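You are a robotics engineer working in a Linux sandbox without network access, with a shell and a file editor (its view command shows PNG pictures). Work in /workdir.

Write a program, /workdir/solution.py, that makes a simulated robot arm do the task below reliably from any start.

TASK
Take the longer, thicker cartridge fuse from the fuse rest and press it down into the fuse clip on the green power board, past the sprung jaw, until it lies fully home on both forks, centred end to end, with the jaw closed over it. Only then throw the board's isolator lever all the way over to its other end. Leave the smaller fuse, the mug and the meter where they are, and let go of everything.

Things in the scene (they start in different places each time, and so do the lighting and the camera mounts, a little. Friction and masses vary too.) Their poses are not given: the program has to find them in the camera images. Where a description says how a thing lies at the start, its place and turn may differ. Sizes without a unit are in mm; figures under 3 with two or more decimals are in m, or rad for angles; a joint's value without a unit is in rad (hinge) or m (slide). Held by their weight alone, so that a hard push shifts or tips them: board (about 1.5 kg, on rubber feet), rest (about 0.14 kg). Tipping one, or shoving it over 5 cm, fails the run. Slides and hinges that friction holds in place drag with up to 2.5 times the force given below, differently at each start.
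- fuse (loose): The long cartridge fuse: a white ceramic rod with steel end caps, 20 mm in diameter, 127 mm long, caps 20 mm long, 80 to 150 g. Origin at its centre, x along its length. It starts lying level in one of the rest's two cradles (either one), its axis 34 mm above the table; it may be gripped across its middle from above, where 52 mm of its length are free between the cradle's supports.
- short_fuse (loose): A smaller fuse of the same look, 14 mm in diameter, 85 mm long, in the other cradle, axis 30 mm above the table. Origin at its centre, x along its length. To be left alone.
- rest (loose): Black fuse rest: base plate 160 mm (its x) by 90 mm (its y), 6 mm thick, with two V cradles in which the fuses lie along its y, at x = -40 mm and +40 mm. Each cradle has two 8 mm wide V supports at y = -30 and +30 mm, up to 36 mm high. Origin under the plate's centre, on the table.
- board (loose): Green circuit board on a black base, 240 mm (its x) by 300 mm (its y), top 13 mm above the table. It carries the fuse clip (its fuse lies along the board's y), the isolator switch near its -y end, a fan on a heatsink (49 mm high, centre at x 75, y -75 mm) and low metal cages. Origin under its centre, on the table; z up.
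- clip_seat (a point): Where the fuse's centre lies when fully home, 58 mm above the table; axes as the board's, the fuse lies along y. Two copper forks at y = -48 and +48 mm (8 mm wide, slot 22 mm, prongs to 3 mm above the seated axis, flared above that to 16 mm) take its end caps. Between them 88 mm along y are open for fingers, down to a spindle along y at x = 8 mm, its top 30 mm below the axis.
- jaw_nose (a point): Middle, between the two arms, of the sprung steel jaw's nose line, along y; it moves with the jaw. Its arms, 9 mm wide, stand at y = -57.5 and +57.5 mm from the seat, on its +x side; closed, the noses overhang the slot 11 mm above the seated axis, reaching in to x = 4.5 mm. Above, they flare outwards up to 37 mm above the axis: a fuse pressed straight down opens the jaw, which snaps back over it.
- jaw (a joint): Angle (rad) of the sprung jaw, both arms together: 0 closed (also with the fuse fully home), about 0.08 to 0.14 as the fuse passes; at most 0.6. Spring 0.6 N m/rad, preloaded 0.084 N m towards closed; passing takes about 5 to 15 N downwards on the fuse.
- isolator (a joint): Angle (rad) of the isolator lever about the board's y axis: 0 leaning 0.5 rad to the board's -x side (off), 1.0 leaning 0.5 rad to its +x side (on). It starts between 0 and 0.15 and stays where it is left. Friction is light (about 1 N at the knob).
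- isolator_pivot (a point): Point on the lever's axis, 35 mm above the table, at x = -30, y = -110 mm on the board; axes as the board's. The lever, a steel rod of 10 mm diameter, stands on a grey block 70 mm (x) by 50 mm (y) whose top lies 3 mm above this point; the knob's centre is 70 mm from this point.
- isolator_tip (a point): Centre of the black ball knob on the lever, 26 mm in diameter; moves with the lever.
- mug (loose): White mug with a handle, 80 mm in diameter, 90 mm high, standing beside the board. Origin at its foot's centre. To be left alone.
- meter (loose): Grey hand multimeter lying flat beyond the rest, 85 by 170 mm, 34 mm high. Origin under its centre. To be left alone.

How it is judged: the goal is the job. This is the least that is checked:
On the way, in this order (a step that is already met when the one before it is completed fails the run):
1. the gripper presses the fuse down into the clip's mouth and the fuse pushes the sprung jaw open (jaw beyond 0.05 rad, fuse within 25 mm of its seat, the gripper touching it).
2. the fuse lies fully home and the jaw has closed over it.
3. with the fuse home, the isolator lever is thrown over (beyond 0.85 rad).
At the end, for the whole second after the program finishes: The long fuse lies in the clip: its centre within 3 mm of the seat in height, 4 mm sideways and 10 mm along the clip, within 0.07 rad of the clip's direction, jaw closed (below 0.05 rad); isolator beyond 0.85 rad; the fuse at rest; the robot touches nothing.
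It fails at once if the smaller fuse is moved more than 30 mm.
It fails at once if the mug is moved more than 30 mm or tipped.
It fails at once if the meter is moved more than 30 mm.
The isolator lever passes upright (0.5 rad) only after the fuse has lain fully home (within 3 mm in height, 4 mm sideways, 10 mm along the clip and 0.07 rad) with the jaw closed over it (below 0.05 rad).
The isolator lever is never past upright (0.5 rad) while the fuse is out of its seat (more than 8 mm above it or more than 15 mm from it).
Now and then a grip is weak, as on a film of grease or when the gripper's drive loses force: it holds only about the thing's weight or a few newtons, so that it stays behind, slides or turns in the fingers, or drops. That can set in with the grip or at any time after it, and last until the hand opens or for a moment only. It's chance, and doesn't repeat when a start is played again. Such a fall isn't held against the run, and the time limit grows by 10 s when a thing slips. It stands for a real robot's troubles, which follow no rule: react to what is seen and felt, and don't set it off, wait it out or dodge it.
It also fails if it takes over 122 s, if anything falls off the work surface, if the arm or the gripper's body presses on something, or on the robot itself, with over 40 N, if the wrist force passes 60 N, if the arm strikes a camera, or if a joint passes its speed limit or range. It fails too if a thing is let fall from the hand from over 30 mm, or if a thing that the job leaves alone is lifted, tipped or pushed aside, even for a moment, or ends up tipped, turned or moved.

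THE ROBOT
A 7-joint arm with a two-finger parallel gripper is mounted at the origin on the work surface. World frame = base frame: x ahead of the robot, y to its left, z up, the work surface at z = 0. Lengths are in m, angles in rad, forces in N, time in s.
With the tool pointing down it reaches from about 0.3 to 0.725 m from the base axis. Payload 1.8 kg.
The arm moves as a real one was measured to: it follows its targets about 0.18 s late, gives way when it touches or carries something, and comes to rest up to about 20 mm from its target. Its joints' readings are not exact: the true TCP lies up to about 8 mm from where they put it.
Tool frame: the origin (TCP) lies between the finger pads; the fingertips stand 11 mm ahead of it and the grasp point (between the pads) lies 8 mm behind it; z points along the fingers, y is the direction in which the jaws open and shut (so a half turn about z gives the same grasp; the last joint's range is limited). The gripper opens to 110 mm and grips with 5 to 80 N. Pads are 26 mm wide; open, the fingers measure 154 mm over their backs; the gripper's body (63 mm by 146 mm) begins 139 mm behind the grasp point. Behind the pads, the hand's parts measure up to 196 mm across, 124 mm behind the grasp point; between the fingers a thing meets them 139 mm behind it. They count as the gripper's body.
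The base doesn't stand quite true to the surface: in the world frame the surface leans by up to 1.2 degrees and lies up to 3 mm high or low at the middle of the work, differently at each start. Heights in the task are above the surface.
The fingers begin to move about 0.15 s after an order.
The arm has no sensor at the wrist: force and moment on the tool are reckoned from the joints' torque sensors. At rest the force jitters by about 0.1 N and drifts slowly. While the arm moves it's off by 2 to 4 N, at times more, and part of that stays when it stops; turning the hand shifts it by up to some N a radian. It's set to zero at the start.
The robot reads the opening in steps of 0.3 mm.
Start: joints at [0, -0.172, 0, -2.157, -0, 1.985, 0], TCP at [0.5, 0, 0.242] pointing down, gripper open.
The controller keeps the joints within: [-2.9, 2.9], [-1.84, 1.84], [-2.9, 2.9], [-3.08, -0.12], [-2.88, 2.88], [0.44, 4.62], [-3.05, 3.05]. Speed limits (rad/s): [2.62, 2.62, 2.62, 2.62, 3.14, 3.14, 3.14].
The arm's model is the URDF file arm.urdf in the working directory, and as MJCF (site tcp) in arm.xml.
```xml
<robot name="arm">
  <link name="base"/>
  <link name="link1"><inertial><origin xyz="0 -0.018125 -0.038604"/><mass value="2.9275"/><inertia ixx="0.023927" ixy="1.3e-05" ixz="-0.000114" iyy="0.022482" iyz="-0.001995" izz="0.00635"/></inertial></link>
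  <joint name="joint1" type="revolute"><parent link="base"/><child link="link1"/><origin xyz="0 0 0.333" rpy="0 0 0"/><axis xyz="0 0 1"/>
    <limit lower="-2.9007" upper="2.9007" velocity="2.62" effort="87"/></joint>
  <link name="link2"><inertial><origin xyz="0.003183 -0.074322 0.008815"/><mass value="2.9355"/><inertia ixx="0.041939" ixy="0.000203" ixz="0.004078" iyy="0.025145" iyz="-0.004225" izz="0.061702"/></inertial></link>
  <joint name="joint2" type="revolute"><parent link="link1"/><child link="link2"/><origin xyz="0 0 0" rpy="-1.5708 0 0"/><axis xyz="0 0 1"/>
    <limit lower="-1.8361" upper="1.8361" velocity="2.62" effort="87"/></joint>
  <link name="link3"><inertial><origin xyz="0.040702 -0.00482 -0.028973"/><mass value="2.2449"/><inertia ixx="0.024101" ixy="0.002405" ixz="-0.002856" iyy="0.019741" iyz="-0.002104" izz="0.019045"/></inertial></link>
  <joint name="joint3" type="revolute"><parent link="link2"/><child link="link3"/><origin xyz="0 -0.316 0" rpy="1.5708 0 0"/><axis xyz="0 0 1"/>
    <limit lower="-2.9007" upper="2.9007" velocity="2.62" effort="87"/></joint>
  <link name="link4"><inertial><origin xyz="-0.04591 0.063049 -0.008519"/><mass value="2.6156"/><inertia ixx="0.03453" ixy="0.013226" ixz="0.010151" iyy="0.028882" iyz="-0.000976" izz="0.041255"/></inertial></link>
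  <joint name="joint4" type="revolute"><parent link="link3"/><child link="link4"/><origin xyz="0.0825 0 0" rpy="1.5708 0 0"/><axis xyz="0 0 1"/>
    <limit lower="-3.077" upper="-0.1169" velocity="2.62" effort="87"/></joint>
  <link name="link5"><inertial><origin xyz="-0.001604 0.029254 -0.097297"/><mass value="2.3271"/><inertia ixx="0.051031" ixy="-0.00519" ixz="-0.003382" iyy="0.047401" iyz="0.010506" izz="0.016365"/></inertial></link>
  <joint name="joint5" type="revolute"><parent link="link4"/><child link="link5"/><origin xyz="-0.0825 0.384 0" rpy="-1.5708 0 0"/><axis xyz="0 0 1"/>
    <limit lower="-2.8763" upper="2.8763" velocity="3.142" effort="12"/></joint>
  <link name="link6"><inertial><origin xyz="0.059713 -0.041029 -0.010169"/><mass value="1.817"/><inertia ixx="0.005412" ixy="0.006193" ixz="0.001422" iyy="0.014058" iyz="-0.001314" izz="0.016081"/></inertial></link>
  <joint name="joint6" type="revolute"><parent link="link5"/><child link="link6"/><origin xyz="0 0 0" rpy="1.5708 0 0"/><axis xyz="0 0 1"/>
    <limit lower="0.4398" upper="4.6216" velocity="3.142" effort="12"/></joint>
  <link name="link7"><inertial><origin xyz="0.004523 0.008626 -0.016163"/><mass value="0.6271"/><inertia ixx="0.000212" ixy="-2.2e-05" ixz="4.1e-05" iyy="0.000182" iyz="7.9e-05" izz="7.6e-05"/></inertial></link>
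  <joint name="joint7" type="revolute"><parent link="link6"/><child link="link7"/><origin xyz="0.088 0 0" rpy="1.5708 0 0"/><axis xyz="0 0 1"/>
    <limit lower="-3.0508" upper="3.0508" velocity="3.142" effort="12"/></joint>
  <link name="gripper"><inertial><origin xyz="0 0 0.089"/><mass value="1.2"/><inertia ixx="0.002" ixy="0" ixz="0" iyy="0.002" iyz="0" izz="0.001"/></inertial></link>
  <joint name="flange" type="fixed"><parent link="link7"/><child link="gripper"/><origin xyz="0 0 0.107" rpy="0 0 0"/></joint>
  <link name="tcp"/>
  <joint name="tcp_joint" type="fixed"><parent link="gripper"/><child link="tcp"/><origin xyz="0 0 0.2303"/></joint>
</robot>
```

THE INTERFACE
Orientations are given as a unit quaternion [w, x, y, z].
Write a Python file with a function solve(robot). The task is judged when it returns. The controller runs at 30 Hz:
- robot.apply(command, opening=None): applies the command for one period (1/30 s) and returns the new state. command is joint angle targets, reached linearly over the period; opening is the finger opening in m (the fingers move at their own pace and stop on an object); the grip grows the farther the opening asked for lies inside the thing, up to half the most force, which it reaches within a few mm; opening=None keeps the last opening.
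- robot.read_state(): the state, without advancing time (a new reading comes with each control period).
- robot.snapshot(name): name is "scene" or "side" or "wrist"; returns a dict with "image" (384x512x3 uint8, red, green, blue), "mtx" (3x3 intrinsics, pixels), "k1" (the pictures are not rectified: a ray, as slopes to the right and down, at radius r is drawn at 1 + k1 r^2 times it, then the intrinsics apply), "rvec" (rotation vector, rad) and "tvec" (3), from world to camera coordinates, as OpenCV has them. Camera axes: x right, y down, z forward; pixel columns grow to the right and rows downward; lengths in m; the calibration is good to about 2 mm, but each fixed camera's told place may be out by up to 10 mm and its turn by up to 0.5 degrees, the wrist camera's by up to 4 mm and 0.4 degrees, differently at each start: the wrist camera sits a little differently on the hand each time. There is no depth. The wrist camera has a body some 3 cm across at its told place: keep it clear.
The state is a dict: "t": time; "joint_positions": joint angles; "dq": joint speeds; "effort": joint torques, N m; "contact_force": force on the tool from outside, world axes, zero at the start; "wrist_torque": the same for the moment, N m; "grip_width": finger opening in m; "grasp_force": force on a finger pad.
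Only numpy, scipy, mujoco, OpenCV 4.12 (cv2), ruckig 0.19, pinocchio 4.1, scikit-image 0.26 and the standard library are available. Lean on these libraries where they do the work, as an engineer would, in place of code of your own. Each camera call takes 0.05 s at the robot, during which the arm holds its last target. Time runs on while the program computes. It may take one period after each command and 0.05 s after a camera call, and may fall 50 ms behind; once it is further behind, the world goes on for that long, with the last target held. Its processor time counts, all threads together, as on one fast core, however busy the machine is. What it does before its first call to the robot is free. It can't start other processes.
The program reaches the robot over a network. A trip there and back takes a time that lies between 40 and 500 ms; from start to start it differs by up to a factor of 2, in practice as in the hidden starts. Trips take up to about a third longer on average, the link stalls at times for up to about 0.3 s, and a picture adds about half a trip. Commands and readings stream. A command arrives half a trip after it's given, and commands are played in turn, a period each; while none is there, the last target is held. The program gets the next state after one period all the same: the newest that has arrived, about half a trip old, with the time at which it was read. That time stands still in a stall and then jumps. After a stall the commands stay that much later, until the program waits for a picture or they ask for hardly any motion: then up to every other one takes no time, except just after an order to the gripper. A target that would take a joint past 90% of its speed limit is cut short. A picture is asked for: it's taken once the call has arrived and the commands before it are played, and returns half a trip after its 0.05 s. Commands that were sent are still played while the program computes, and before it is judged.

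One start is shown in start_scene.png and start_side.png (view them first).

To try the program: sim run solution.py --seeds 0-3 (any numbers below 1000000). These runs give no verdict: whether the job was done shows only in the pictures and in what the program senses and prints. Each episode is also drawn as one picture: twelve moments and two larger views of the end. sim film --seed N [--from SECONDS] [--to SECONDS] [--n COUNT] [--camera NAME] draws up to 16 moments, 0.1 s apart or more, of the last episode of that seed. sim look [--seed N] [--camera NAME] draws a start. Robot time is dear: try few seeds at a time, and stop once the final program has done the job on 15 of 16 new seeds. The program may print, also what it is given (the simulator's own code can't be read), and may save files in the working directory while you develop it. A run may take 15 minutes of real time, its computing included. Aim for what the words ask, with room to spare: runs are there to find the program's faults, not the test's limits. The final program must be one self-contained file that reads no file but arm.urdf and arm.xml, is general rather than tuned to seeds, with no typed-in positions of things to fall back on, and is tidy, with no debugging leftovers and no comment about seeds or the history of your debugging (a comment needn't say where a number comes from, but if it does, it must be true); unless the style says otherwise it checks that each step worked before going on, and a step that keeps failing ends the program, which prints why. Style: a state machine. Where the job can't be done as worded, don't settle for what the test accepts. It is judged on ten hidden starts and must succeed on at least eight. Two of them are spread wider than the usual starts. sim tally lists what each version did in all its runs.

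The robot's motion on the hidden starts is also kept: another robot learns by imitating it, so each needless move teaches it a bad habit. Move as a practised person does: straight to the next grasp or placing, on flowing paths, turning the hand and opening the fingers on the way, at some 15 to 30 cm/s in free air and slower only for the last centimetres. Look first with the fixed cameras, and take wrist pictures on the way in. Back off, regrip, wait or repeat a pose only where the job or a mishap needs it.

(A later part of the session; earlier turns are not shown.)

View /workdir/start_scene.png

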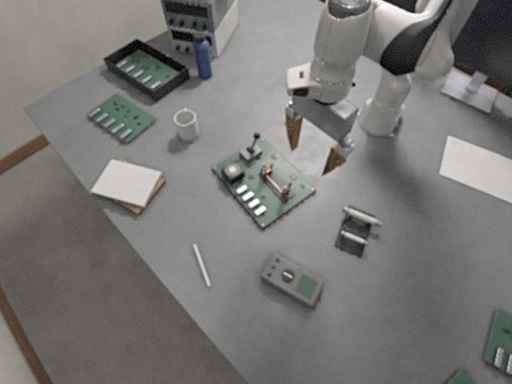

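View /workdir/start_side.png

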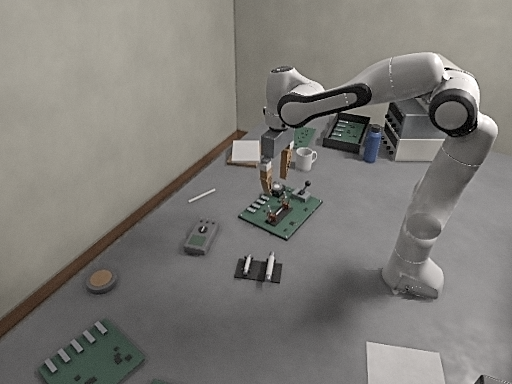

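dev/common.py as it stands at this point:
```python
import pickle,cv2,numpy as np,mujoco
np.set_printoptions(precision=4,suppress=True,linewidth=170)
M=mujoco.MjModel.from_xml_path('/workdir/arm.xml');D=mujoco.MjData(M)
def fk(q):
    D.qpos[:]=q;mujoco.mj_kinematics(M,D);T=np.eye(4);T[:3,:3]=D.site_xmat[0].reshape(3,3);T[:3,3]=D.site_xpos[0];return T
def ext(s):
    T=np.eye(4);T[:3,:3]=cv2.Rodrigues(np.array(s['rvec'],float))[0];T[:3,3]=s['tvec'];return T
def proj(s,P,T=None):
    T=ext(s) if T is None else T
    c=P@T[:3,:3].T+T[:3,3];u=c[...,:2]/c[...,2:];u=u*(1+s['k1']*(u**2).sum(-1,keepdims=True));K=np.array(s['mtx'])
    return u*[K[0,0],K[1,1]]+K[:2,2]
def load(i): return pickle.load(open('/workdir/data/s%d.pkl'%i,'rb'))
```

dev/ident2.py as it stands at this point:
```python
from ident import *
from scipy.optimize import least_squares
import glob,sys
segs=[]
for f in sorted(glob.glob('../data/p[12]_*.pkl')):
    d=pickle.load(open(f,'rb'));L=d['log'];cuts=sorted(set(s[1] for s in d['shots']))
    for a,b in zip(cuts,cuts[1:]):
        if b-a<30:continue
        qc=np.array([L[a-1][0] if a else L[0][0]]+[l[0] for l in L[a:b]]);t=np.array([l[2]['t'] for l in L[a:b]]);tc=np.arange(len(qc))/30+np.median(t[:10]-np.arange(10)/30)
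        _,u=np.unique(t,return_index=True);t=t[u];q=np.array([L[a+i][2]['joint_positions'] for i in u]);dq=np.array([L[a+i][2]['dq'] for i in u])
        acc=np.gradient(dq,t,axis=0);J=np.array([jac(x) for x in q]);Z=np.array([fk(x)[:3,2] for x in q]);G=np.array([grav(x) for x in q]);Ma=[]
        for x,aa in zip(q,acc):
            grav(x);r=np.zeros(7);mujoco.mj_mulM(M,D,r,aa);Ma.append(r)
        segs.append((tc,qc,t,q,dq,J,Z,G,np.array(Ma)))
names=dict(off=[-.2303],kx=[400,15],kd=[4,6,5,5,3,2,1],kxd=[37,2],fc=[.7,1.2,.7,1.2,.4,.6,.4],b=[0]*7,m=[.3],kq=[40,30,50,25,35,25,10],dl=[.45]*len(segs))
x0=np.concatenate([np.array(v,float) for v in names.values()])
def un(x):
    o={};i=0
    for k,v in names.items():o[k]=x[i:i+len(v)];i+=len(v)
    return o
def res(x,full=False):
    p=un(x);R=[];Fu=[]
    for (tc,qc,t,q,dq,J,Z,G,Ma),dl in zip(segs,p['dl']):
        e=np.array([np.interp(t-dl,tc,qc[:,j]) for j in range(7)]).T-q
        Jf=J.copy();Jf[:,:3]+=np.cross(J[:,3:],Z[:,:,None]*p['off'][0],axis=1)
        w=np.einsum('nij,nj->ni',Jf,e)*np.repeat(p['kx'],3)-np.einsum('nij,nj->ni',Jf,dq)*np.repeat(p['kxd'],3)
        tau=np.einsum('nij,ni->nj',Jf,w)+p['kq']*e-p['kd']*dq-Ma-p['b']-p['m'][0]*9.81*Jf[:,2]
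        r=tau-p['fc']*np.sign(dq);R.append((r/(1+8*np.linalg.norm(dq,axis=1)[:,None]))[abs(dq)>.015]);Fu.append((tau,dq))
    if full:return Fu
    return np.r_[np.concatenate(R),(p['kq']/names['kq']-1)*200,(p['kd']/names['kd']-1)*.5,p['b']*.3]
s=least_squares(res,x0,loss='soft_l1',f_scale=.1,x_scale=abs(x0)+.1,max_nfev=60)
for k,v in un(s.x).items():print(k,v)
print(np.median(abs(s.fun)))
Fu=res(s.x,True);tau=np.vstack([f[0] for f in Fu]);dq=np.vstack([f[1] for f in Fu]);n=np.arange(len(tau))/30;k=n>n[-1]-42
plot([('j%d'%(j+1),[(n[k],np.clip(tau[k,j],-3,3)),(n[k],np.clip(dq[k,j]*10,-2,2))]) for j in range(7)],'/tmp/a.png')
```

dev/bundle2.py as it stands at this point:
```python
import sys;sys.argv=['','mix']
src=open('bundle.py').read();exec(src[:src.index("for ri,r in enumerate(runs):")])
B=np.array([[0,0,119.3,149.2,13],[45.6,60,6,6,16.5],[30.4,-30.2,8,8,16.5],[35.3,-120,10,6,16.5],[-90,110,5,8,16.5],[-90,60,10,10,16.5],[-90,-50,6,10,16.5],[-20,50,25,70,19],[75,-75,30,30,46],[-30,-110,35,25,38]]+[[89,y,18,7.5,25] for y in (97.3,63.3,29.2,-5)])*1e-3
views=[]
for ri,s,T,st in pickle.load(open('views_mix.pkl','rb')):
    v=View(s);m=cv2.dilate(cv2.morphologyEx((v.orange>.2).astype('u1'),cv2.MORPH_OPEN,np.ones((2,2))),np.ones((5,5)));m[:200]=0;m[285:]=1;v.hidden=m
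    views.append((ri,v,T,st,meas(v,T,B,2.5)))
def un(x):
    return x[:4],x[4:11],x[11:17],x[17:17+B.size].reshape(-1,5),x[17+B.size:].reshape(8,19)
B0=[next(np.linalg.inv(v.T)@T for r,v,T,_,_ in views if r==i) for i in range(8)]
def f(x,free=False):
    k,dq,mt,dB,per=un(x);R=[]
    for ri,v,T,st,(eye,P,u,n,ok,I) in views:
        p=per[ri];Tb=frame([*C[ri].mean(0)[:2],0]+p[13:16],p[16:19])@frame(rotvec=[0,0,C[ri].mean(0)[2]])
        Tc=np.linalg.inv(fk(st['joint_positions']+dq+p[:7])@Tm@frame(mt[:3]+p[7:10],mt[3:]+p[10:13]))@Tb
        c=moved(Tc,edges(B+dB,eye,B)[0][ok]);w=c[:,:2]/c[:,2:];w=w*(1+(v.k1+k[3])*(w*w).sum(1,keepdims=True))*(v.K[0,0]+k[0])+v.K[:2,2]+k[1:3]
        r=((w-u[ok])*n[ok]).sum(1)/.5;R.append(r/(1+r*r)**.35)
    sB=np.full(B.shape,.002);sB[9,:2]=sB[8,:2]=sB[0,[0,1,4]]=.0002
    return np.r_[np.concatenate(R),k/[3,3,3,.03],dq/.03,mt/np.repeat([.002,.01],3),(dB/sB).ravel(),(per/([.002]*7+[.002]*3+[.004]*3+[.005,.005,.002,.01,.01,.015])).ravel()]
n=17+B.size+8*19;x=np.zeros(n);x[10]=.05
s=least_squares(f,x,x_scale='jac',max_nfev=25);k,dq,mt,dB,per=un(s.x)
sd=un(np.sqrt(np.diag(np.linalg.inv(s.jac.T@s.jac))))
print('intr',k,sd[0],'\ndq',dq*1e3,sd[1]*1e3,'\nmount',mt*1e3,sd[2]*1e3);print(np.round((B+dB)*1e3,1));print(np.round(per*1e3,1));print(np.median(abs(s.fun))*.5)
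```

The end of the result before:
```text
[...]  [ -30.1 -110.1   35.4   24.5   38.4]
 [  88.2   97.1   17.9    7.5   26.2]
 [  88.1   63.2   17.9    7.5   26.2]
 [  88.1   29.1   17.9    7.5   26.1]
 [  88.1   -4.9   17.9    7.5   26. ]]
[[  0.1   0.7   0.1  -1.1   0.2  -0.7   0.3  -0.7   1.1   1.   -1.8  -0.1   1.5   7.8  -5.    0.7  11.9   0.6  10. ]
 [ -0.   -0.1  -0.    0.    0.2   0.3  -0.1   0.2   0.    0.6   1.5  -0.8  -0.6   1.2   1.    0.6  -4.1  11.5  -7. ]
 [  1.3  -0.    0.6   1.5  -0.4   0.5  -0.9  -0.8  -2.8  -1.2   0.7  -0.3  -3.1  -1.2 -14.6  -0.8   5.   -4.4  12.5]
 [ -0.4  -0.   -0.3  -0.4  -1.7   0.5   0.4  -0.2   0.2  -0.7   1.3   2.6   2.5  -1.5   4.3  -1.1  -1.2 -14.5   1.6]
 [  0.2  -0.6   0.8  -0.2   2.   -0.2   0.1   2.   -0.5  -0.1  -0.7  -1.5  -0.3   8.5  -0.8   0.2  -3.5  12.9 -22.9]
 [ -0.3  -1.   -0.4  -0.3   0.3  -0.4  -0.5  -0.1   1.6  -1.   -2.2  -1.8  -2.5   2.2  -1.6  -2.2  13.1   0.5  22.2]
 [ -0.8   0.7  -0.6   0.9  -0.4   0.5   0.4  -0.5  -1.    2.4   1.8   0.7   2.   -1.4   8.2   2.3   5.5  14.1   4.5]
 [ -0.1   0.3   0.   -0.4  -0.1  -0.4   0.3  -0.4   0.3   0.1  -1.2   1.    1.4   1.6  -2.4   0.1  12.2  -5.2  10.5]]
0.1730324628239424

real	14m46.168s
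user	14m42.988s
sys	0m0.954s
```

```bash
cd /workdir/dev; cat > a_head.py <<'E'
"""Fit the long cartridge fuse into the board's clip, then throw the isolator.

The fixed cameras find the board and the rest. Wrist pictures, fitted with edge models of the
fingers, the fuse and the board, give the exact poses relative to the hand. The arm's sag, friction
and lag are fed forward, because its readings come back too late to steer by. `Job` is the state
machine. Units are m, rad, N and s.
"""
from collections import Counter, namedtuple

import cv2
import mujoco
import numpy as np
import ruckig
from scipy.interpolate import BPoly
from scipy.optimize import least_squares
from scipy.spatial.transform import Rotation

cv2.setNumThreads(1)
X, Y, Z = np.eye(3)

# The fuse: x along its length.
FUSE_RADIUS, FUSE_HALF, CERAMIC_HALF = 0.010, 0.0635, 0.0435
CRADLE = np.array([0.040, 0, 0.034])  # on the rest, its x taken towards the long fuse

# The board, in its own frame. Rectangles are (x, y, half x, half y, height of the top).
SEAT = np.array([-0.020, 0.050, 0.058])
PIVOT = np.array([-0.030, -0.110, 0.035])
LEVER_LENGTH, KNOB_RADIUS = 0.070, 0.013
PCB = np.array([0, 0, 119.4, 149.5, 13]) / 1000
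BLOCKS = np.array([[-20, 50, 25.2, 70, 20], [75, -75, 29.5, 29.5, 47],
                   [-30, -110, 35.3, 24.6, 38]]) / 1000  # clip base, heatsink, isolator
CHIPS = np.array([[45.3, 60, 6, 6, 17], [30.2, -30, 8, 8, 17], [35.3, -120, 10, 6, 17],
                  [-90, 110, 5, 8, 17], [-90, 60, 10, 10, 17], [-90, -50.2, 6, 10, 17]]) / 1000
CAGES = np.array([[88.1, y, 18, 7.5, 26] for y in (97.1, 63.1, 29.1, -4.9)]) / 1000

# The hand, in the tool frame.
FINGERTIP, PAD_HALF = 0.011, 0.013


# ---------------------------------------------------------------------------------------- geometry

def frame(position=(0, 0, 0), rotvec=(0, 0, 0)):
    T = np.eye(4)
    T[:3, :3] = cv2.Rodrigues(np.array(rotvec, float))[0]
    T[:3, 3] = np.ravel(position)
    return T


def moved(T, points):
    return np.asarray(points) @ T[:3, :3].T + T[:3, 3]


def inverse(T):
    return np.linalg.inv(T)


def unit(v):
    return v / np.linalg.norm(v, axis=-1, keepdims=True)


def upright(origin, x_axis, up):
    """The frame with the given x axis whose z axis is closest to `up`."""
    x, y = unit(x_axis), unit(np.cross(up, x_axis))
    T = frame(origin)
    T[:3, :3] = np.column_stack([x, y, np.cross(x, y)])
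    return T


def knob_centre(angle):
    return PIVOT + LEVER_LENGTH * (np.sin(angle - 0.5) * X + np.cos(angle - 0.5) * Z)

E
cat > b_vision.py <<'E'

# ------------------------------------------------------------------------------------------ vision

LIGHT, GREEN, ORANGE, IVORY = range(4)
FAINTEST_EDGE = np.array([0.06, 0.02, 0.05, 0.06])  # for each of these channels

# Points on a thing's edges: `along` is the edge's direction, and the channel falls towards `out`.
Edges = namedtuple("Edges", "points along out channel part")
Fit = namedtuple("Fit", "pose seen matched")  # the last two count edge points, part by part


class View:
    """A picture as colour channels relative to the table's grey, and the camera that took it."""

    def __init__(self, shot):
        self.mtx, self.k1 = np.array(shot["mtx"], float), float(shot["k1"])
        self.pose = inverse(frame(shot["tvec"], shot["rvec"]))
        rgb = shot["image"].astype(np.float32)
        rgb /= np.maximum(np.median(rgb[::6, ::6].reshape(-1, 3), axis=0), 1)
        r, g, b = cv2.split(cv2.GaussianBlur(rgb, (0, 0), 0.7))
        light = (r + g + b) / 3
        self.channels = cv2.merge([light, (g - (r + b) / 2) / (light + 0.3),
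                                   (r - b) / (light + 0.3), light + 4 * (r - b)])
        self.hidden = np.zeros(light.shape, np.uint8)

    def project(self, points, pose=np.eye(4)):
        c = moved(inverse(self.pose) @ pose, points)
        ray = c[..., :2] / np.maximum(c[..., 2:], 0.01)
        ray *= 1 + self.k1 * np.minimum((ray * ray).sum(-1, keepdims=True), 3)
        return ray * np.diag(self.mtx)[:2] + self.mtx[:2, 2]

    def eye(self, pose):
        """The camera's place in a thing's frame."""
        return moved(inverse(pose), self.pose[:3, 3])

    def hide(self, corners, pose):
        """Leave out the part of the picture that a convex body covers."""
        hull = cv2.convexHull(self.project(corners, pose).round().astype(np.int32))
        cv2.fillConvexPoly(self.hidden, hull, 1)

    def sample(self, pixels):
        """The channels at an (n, m, 2) array of pixels, and where they are in sight."""
        pixels = pixels.astype(np.float32)
        return (cv2.remap(self.channels, pixels, None, cv2.INTER_LINEAR),
                cv2.remap(self.hidden, pixels, None, cv2.INTER_NEAREST, borderValue=1) == 0)


class PlanSearch:
    """Slides and turns weighted rectangles over a picture that is redrawn as seen from above."""

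    def __init__(self, step, yaws, stencils):
        self.step, self.yaws = step, yaws
        self.shape = tuple(cv2.getOptimalDFTSize(int(size / step)) for size in (1.25, 0.8))
        rows, cols = np.indices(self.shape)
        self.grid = np.dstack([0.125 + cols * step, (rows - self.shape[0] / 2) * step, 0 * rows])
        x, y = np.meshgrid(*(np.fft.fftfreq(n) * n * step for n in self.shape[::-1]))
        self.spectra = [[cv2.dft(self.draw(rects, x * np.cos(a) + y * np.sin(a),
                                           y * np.cos(a) - x * np.sin(a))) for a in yaws]
                        for rects in stencils]

    def draw(self, rects, x, y):
        stencil = 0
        for cx, cy, hx, hy, weight in rects:
            mask = (np.clip((hx - abs(x - cx)) / self.step + 0.5, 0, 1)
                    * np.clip((hy - abs(y - cy)) / self.step + 0.5, 0, 1))
            stencil = stencil + weight * mask / mask.sum()
        return stencil.astype(np.float32)

    def plan(self, view, channel, height, blank):
        values, in_sight = view.sample(view.project(self.grid + height * Z))
        return np.where(in_sight, values[..., channel], np.float32(blank))

    def scores(self, plan, stencil):
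        """The stencil's response, by yaw, row and column."""
        spectrum = cv2.dft(plan)
        return np.array([cv2.idft(cv2.mulSpectrums(spectrum, s, 0, conjB=True), flags=cv2.DFT_SCALE)
                         for s in self.spectra[stencil]])

    def pose(self, index):
        return frame(self.grid[index[1], index[2]], self.yaws[index[0]] * Z)

    def agreed(self, scores):
        """The pose on which several views agree, though their cameras are a little off."""
        slack = round(0.010 / self.step)
        square = np.ones((2 * slack + 1,) * 2, np.uint8)
        total = sum(np.array([cv2.dilate(layer, square) for layer in s]) for s in scores)
        k, row, col = np.unravel_index(total.argmax(), total.shape)
        turns = np.arange(k - 1, k + 2) % len(self.yaws)
        window = np.s_[max(row - slack, 0):row + slack + 1, max(col - slack, 0):col + slack + 1]
        places = [self.grid[window].reshape(-1, 3)[s[k][window].argmax()] for s in scores]
        before, peak, after = total[turns, row, col]
        between = (after - before) / max(2 * (2 * peak - before - after), 1e-6)
        yaw = self.yaws[k] + between * (self.yaws[1] - self.yaws[0])
        return frame(np.mean(places, axis=0), yaw * Z), peak / len(scores)


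LAYOUT = PlanSearch(0.005, np.radians(np.arange(0, 360, 10)), [
    [(0, 0, 0.12, 0.15, 4.0), (0, 0, 0.14, 0.17, -3.4), (-0.02, 0.05, 0.025, 0.07, -0.25),
     (0.075, -0.075, 0.035, 0.035, -0.2), (-0.03, -0.11, 0.035, 0.025, -0.15)],  # board
    [(0, 0, 0.08, 0.045, -2), (0, 0, 0.095, 0.06, 2)],  # the rest's plate
    [(0.04, 0, 0.009, 0.052, 1.6), (0.04, 0, 0.024, 0.052, -1.6),
     (-0.04, 0, 0.006, 0.030, 0.5), (-0.04, 0, 0.020, 0.030, -0.5)]])  # its two fuses
BARS = PlanSearch(0.004, np.radians(np.arange(0, 180, 10)), [
    [(-0.021, 0, 0.019, 0.006, 1)], [(0.021, 0, 0.019, 0.006, 1)],  # the ceramic's halves
    [(0, -0.018, 0.04, 0.004, 1)], [(0, 0.018, 0.04, 0.004, 1)]])  # the ground beside it


def find_board(views):
    return LAYOUT.agreed([LAYOUT.scores(np.clip(LAYOUT.plan(v, GREEN, PCB[4], 0) / 0.08, 0, 1), 0)
                          for v in views])


def find_rest(views):
    return LAYOUT.agreed([LAYOUT.scores(np.minimum(LAYOUT.plan(v, LIGHT, 0.006, 1), 1.1), 1)
                          + LAYOUT.scores(LAYOUT.plan(v, LIGHT, CRADLE[2], 1), 2) for v in views])


def bar_scores(view, height):
    """By how much a fuse-sized bar at this height outshines the ground on both its sides."""
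    plan = BARS.plan(view, LIGHT, height, 1)
    back, front, right, left = (BARS.scores(plan, i) for i in range(4))
    return np.minimum(back, front) - np.maximum(left, right)


def edge(points, along, out, channel, part):
    n = len(points)
    return Edges(points, np.broadcast_to(along, (n, 3)), np.broadcast_to(out, (n, 3)),
                 np.full(n, channel), np.full(n, part))


def line(start, end, out, channel, part, spacing=0.004):
    n = int(np.linalg.norm(end - start) / spacing) + 2
    return edge(np.linspace(start, end, n + 2)[1:-1], unit(end - start), out, channel, part)


def joined(edges):
    return Edges(*map(np.concatenate, zip(*edges)))


def board_edges(eye):
    """Part 0 is the outline, part 1 what stands on the board."""
    edges = []
    for rects, channel, sign, part in (([PCB], GREEN, 1, 0), (BLOCKS, GREEN, -1, 1),
                                       (CHIPS, LIGHT, -1, 1), (CAGES, LIGHT, 1, 1)):
        for x, y, hx, hy, top in rects:
            for out, half in ((X * hx, Y * hy), (-X * hx, Y * hy), (Y * hy, X * hx), (-Y * hy, X * hx)):
                middle = np.array([x, y, top]) + out
                if sign < 0 < out @ (eye - middle):  # a dark side in sight meets the green at its foot
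                    middle[2] = PCB[4]
                edges.append(line(middle - half, middle + half, sign * unit(out), channel, part, 0.007))
    return joined(edges)


def fuse_edges(eye):
    """Parts 0 and 1 are the ceramic's flanks, parts 2 and 3 its borders with the caps."""
    facing = unit(eye * [0, 1, 1])
    side = np.cross(X, facing)
    graze = FUSE_RADIUS / np.linalg.norm(eye[1:])
    angles = np.linspace(-0.9, 0.9, 11)[:, None]
    edges = []
    for part, sign in enumerate((-1, 1)):
        flank = FUSE_RADIUS * (graze * facing + sign * np.sqrt(1 - graze ** 2) * side)
        edges.append(line(flank - CERAMIC_HALF * X, flank + CERAMIC_HALF * X, sign * side, LIGHT, part))
        rim = FUSE_RADIUS * (np.cos(angles) * facing + np.sin(angles) * side)
        edges.append(edge(rim + sign * CERAMIC_HALF * X, np.cross(X, unit(rim)), sign * X, IVORY, part + 2))
    return joined(edges)


def finger_edges(width):
    """The open fingers' outline: one part for each finger."""
    edges = []
    for part, sign in enumerate((-1, 1)):
        tip = np.array([0, sign * width / 2, FINGERTIP])
        near, far = tip + PAD_HALF * X, tip - PAD_HALF * X
        edges += [line(far, far - 0.1 * Z, -X, ORANGE, part), line(near, far, Z, ORANGE, part, 0.002),
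                  line(near + [0, sign * BACK[0], -0.003], near + [0, sign * BACK[1], -0.045], sign * Y,
                       ORANGE, part, 0.002)]
    return joined(edges)

BACK=[0.003,0.022]

def finger_corners(width, sign):
    """A convex body that holds one finger and its mount."""
    return [[x, sign * (width / 2 + y), z] for x in (-PAD_HALF, PAD_HALF + 0.001)
            for y, z in ((0, 0.012), (0.003, 0.012), (0.031, -0.055), (0.055, -0.14), (0, -0.14))]


def knob_edges(eye):
    facing = unit(eye)
    first = unit(np.cross(facing, Y))
    angles = np.linspace(0, 2 * np.pi, 32, endpoint=False)[:, None]
    spokes = np.cos(angles) * first + np.sin(angles) * np.cross(facing, first)
    return edge(KNOB_RADIUS * spokes, np.cross(facing, spokes), -spokes, LIGHT, 0)


def contrasts(view, edges, pose, trials, gap):
    """How well edges match the picture, for each of several small moves of the thing."""
    rows = np.arange(len(edges.points))
    sides = []
    for points in (edges.points - gap * edges.out, edges.points + gap * edges.out):
        points = points @ trials[:, :3, :3].transpose(0, 2, 1) + trials[:, None, :3, 3]
        values, in_sight = view.sample(view.project(points, pose))
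        sides.append(np.where(in_sight, values[:, rows, edges.channel], np.nan))
    return np.nan_to_num(np.tanh((sides[0] - sides[1]) / FAINTEST_EDGE[edges.channel] / 4)).mean(axis=1)


def shifts(reach, step, turns):
    """Trial moves in a thing's own xy plane."""
    offsets = np.arange(-reach, reach + step / 2, step)
    return np.array([frame((x, y, 0), a * Z) for x in offsets for y in offsets for a in turns])


BOARD_SHIFTS = shifts(0.024, 0.004, (-0.05, 0, 0.05))
FUSE_SHIFTS = shifts(0.006, 0.002, np.linspace(-0.12, 0.12, 7))


def align(view, model, pose, trials, gap):
    return pose @ trials[contrasts(view, model(view.eye(pose)), pose, trials, gap).argmax()]


def trace(view, edges, pose, reach):
    """Search `reach` pixels either side of each edge point: its pixel, normal, in sight, found."""
    pixels = view.project(edges.points, pose)
    normals = unit((view.project(edges.points + 1e-4 * edges.along, pose) - pixels)[:, ::-1] * [1, -1])
    outward = view.project(edges.points + 1e-4 * edges.out, pose) - pixels
    normals *= np.sign((normals * outward).sum(axis=1, keepdims=True))
    steps = np.arange(-reach - 1.5, reach + 1.6, 0.5)
    values, in_sight = view.sample(pixels[:, None] + steps[:, None] * normals[:, None])
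    rows = np.arange(len(pixels))
    profiles = values[rows, :, edges.channel]
    fall = (profiles[:, :-4] - profiles[:, 4:]) * (in_sight[:, :-4] & in_sight[:, 4:])
    steps = steps[2:-2]
    k = 1 + (fall * np.exp(-0.3 * (steps / reach) ** 2))[:, 1:-1].argmax(axis=1)
    before, peak, after = fall[rows, k - 1], fall[rows, k], fall[rows, k + 1]
    offsets = steps[k] + np.clip((after - before) / np.maximum(2 * peak - before - after, 1e-6), -2, 2) / 4
    seen = in_sight[:, 2:-2][:, abs(steps) <= 2].all(axis=1)
    found = seen & (peak > FAINTEST_EDGE[edges.channel]) & (abs(offsets) < reach)
    return pixels + offsets[:, None] * normals, normals, seen, found


def fit(view, model, guess, spread, reaches):
    """Fit a thing's pose to the picture. `spread` is how far off the guess may be, in its own frame."""
    def posed(p):
        return guess @ frame(p[:3] * spread[:3], p[3:] * spread[3:])

    def misses(p):
        return ((view.project(edges.points, posed(p)) - pixels) * normals).sum(axis=1)

    def residuals(p):
        r = misses(p)[found]
        return np.concatenate([r / (1 + (4 * r / reach) ** 2) ** 0.35 / 0.7, p])

    p = np.zeros(6)
    for reach in reaches:
        edges = model(view.eye(posed(p)))
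        pixels, normals, seen, found = trace(view, edges, posed(p), reach)
        p = least_squares(residuals, p, method="lm", ftol=1e-3, xtol=1e-3).x
    return Fit(posed(p), np.bincount(edges.part, seen), np.bincount(edges.part, found & (abs(misses(p)) < 1)))

E
cat > t_fing.py <<'E'
exec(open('a_head.py').read()+open('b_vision.py').read())
from common import load,fk,np
import time
def draw(v,img,e,T,sc=3):
    im=cv2.resize(img[...,::-1],None,fx=sc,fy=sc,interpolation=2)
    for u in v.project(e.points,T):cv2.circle(im,tuple((((u+.5)*sc-.5)*16).astype(int)),20,(255,0,0),-1,16,4)
    return im
for i in range(8):
    d=load(i);t=time.time();V=[View(d[n]) for n in ('scene','side')];b,sb=find_board(V);r,sr=find_rest(V)
    print(i,b[:2,3],np.arctan2(b[1,0],b[0,0]).round(3),sb,r[:2,3],np.arctan2(r[1,0],r[0,0]).round(3),sr,round(time.time()-t,3))
ims=[];res=[]
for i in range(8):
    d=load(i);v=View(d['wrist']);H=fk(d['s']['joint_positions']);e=finger_edges(d['s']['grip_width'])
    F=fit(v,lambda _:e,H,np.array([.003]*3+[.005]*3),(8,4,2));E=inverse(H)@F.pose
    px,n,s,f=trace(v,e,F.pose,3);res.append(np.where(f,((px-v.project(e.points,F.pose))*n).sum(1),np.nan))
    print(i,E[:3,3]*1e3,cv2.Rodrigues(E[:3,:3])[0].ravel()*1e3,F.seen,F.matched);ims.append(draw(v,d['wrist']['image'],e,F.pose,2)[380:720])
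print(np.round(np.nanmedian(res,0),1))
cv2.imwrite('/tmp/a.png',np.vstack([np.hstack(ims[k:k+2]) for k in (0,2,4,6)]))
E
export OMP_NUM_THREADS=1 OPENBLAS_NUM_THREADS=1; time python t_fing.py
```

View /tmp/a.png

```text
0 [ 0.4775 -0.115 ] -0.347 0.7403686 [0.5725 0.3275] 0.138 1.1416416 0.269
1 [ 0.5575 -0.2025] 0.319 0.7564186 [0.62 0.24] 2.712 1.1511683 0.207
2 [ 0.645 -0.12 ] -0.315 0.72189677 [0.46  0.365] -0.007 1.3613936 0.195
3 [ 0.585  -0.0725] 0.027 0.7317774 [0.545  0.2025] -0.679 1.0179653 0.165
4 [ 0.585 -0.21 ] -0.312 0.5866117 [0.455  0.2375] 3.045 0.74979633 0.179
5 [ 0.5875 -0.1325] -0.168 0.7725635 [0.37   0.2775] -0.543 1.2677078 0.188
6 [ 0.555 -0.075] -0.111 0.6346669 [0.5475 0.2775] -0.23 1.0621868 0.186
7 [ 0.46   -0.1775] -0.197 0.73206997 [0.5075 0.2825] -3.089 1.2234783 0.196
0 [-3.6236  1.4255 -5.5553] [  1.3109 -11.3823  -2.5515] [67. 67.] [45. 46.]
1 [-3.1463 -2.1281 -4.3742] [ 1.27   -7.3481 -2.143 ] [67. 67.] [37. 58.]
2 [-3.3049  1.0422 -1.8064] [-1.0931 -4.4414  6.7118] [67. 67.] [42. 59.]
3 [-0.4962 -0.0901 -3.6102] [ 3.8953 -4.1229  0.4229] [67. 67.] [42. 60.]
4 [-1.0211  0.5237  0.2191] [-2.0277 -5.3854 -8.1567] [67. 67.] [36. 36.]
5 [ 1.3176  1.3757 -1.6184] [-1.1113 -7.8253  1.2119] [67. 67.] [37. 50.]
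6 [-2.0809  1.4908 -5.7613] [ 4.6636 -8.6919 -1.7099] [67. 67.] [34. 65.]
7 [-2.1101 -1.607  -1.4152] [ 3.898  -6.9069  4.7191] [67. 67.] [42. 40.]
[-1.5 -1.6 -1.6 -1.6 -1.4 -1.5 -1.5 -1.4 -1.4 -1.4 -1.4 -1.4 -1.4 -1.3 -1.4 -1.3 -1.3 -1.2 -1.1 -1.3 -1.2 -1.2 -1.  -0.9 -1.  -0.9 -0.8  0.4  0.1  0.1  0.   0.1  0.1
  0.1  0.1  0.2  0.2  0.2  0.1  0.2  0.1 -0.4 -0.2 -0.3 -0.4 -0.2 -0.  -0.7 -1.  -0.6 -0.3  0.  -0.9 -1.1 -0.9 -0.1 -1.7 -0.8 -0.8 -0.2 -2.4 -1.6 -1.4 -0.6 -1.2 -1.5
 -1.  -0.3 -0.2 -0.2 -0.3 -0.1 -0.2 -0.3 -0.  -0.1 -0.2 -0.3 -0.3 -0.3 -0.3 -0.3 -0.3 -0.3 -0.3 -0.1 -0.1 -0.2 -0.1 -0.2 -0.1 -0.2 -0.1 -0.1  0.6  0.3 -0.1  0.4  1.
  1.   1.   1.   0.6  0.8  0.6  0.6  0.8  0.6  0.3 -0.6 -0.6 -0.2 -0.1 -0.6 -0.9 -0.5 -0.1  0.  -0.4 -0.7 -0.4 -0.1  0.3  0.2 -0.1 -0.2  0.2 -0.2 -0.8 -0.2  0.2  0.3
 -0.1  0.2]

real	0m5.556s
user	0m4.229s
sys	0m0.977s
```

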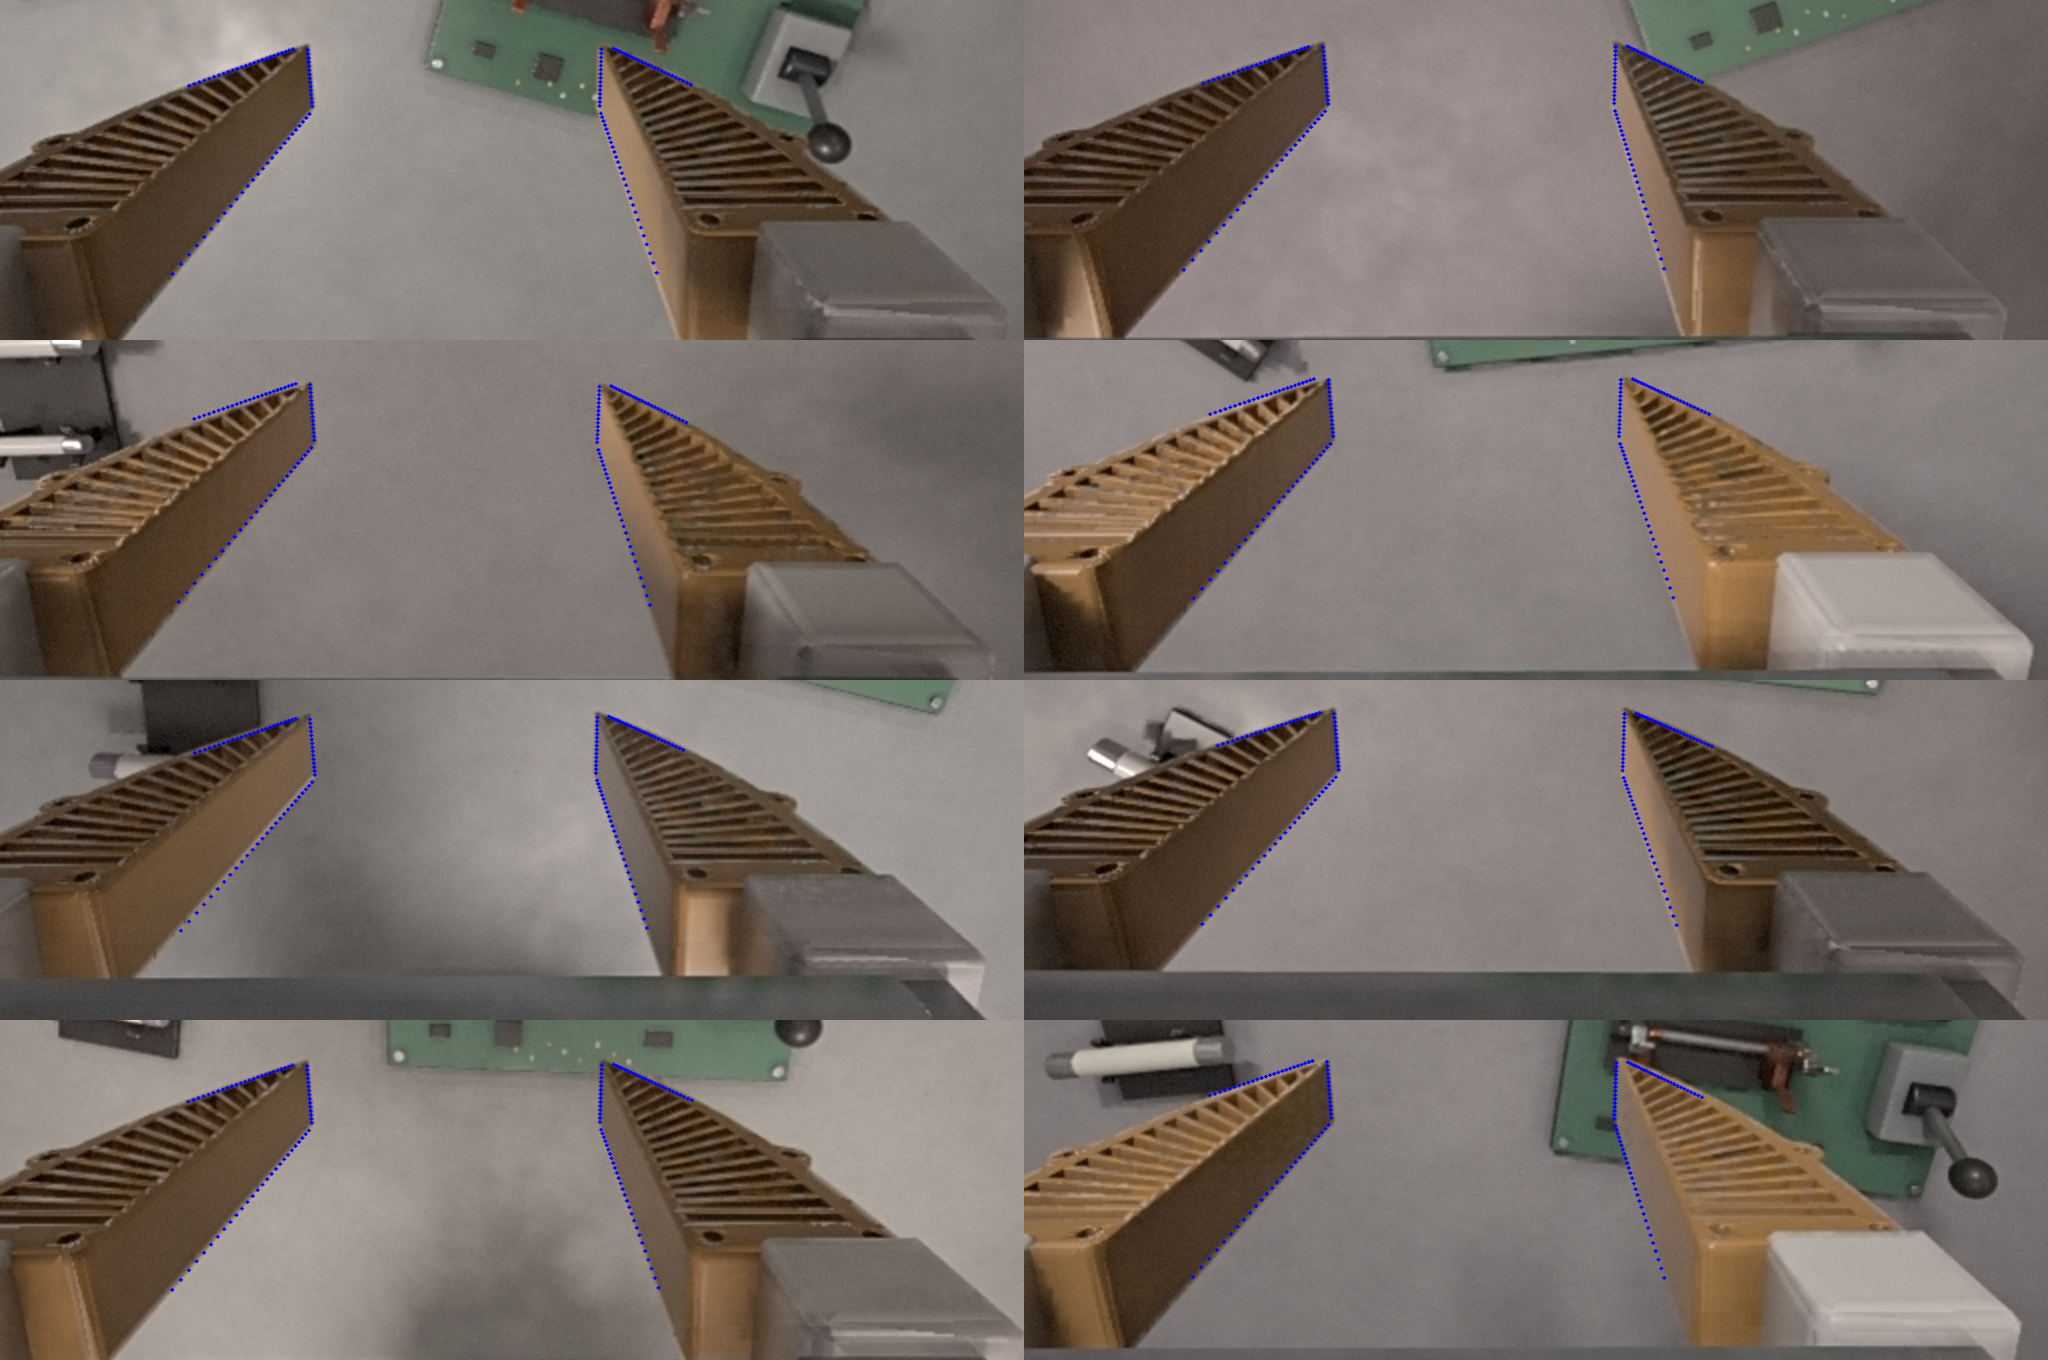

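```bash
cd /workdir/dev; cat > t_fing2.py <<'E'
exec(open('a_head.py').read()+open('b_vision.py').read())
from common import load,fk,np,pickle,ext
Tm=np.linalg.inv(ext(load(0)['wrist'])@fk(load(0)['s']['joint_positions']))
views=[(ri,View(s),st['grip_width']) for ri,s,T,st in pickle.load(open('views_mix.pkl','rb')) if st['grip_width']>.04]
for _,v,_ in views:v.pose=Tm
def fe(w,m):
    E=[]
    for part,sign in enumerate((-1,1)):
        xl,xb,b0,b1=m[2+4*part:6+4*part];y=w/2+m[0];zt=m[1]
        P=lambda x,dy,z:np.array([x,sign*(y+dy),z])
        for a,b,o,n in((P(xl,0,0),P(xb,0,-.09),-X,24),(P(.011,0,zt),P(-.011,0,zt),Z,12),(P(.013,b0,.005),P(.013,b1,-.045),sign*Y,24)):
            E.append(edge(np.linspace(a,b,n),unit(b-a),o,ORANGE,part))
    return joined(E)
m=np.array([0,.009,-.013,-.013,.003,.022,-.013,-.013,.003,.022]);m0=m.copy();per=np.zeros((8,6));sp=np.array([.002]*3+[.003]*3)
for reach in (8,5,3,2):
    Ms=[trace(v,fe(w,m),frame(per[r,:3],per[r,3:]),reach) for r,v,w in views]
    def f(x):
        m=x[:10];per=x[10:].reshape(8,6);R=[]
        for (r,v,w),(px,n,s,ok) in zip(views,Ms):
            e=((v.project(fe(w,m).points,frame(per[r,:3],per[r,3:]))-px)*n).sum(1)[ok];R.append(e/(1+(4*e/reach)**2)**.35/.7)
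        return np.r_[np.concatenate(R),(m-m0)/.004,(per/sp).ravel()]
    s=least_squares(f,np.r_[m,per.ravel()],x_scale=1e-3,max_nfev=10);m=s.x[:10];per=s.x[10:].reshape(8,6)
print(m*1e3);print(per*1e3,np.median(abs(s.fun))*.7)
for r,v,w in views:
    F=fit(v,lambda _:fe(w,m),np.eye(4),sp,(8,4,2));print(r,round(w,3),F.pose[:3,3]*1e3,cv2.Rodrigues(F.pose[:3,:3])[0].ravel()*1e3,F.matched)
E
export OMP_NUM_THREADS=1 OPENBLAS_NUM_THREADS=1; time python t_fing2.py
```

```text
[  0.301    9.9468 -12.2665 -12.1621   0.6276  23.5551 -12.2657 -12.4546   1.4436  26.2275]
[[-3.5875  0.9697 -1.533   5.6248  0.8617 -1.6195]
 [-2.8524 -2.5625 -0.958   2.5337  0.2712 -0.5894]
 [-4.2017  0.8402  0.8655 -0.7096 -0.5614  4.7824]
 [-1.2093 -0.1902 -0.3781  4.0587  0.206  -1.9884]
 [-0.4421  0.1382  3.0566  0.2164  1.546  -3.7051]
 [ 1.5417  0.8912  2.092   0.5641  0.3558  0.92  ]
 [-1.647   1.2945 -2.9379  3.524  -0.0506  0.1383]
 [-2.2348 -1.4679  0.4246  3.7778 -1.8689 -2.9012]] 0.24328933520926369
0 0.111 [-3.5948  0.9045 -1.3282] [ 5.6928  0.7734 -2.5383] [56. 48.]
1 0.111 [-2.8701 -2.5884 -0.8795] [ 2.7679 -0.0828 -0.7455] [58. 58.]
2 0.111 [-3.9491  0.6368  1.3683] [-0.7561  0.1221 -0.7671] [55. 58.]
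2 0.11 [-4.2208  0.6776  0.871 ] [ 0.7014 -0.8209  2.3109] [53. 44.]
2 0.11 [-4.1518  0.7779  0.4089] [-2.4548  0.3903  2.9251] [55. 54.]
2 0.11 [-4.1217  0.8235  0.5949] [-1.5577 -1.2467  3.7242] [57. 55.]
2 0.11 [-4.2007  0.9376  0.442 ] [-2.8369  0.122   3.478 ] [54. 59.]
2 0.06 [-4.3388  0.6916  1.7009] [1.6757 0.5741 1.1548] [54. 52.]
3 0.111 [-1.0878 -0.308  -0.8973] [ 2.9215  1.106  -4.8096] [56. 56.]
3 0.05 [-1.349  -0.0947  1.1553] [3.628  0.2706 1.1008] [51. 49.]
4 0.111 [-0.483   0.2083  3.0339] [-1.1876  1.016  -3.6796] [54. 34.]
4 0.05 [-0.2631  0.2234  2.2408] [ 1.5121  0.2861 -1.2587] [56. 54.]
5 0.111 [1.5481 0.7927 2.2646] [1.3334 0.1201 0.0727] [57. 56.]
5 0.05 [1.5799 1.0234 1.8192] [-1.219   0.2285  0.5147] [57. 47.]
6 0.111 [-1.7462  1.2089 -2.8294] [ 3.4749 -0.563  -1.3474] [53. 58.]
6 0.05 [-1.1085  1.5869 -3.7204] [ 2.0204 -0.5017  0.6843] [58. 53.]
7 0.111 [-2.2317 -1.5265  0.6419] [ 4.3202 -1.8888 -3.2675] [56. 52.]

real	0m46.793s
user	0m45.445s
sys	0m0.987s
```

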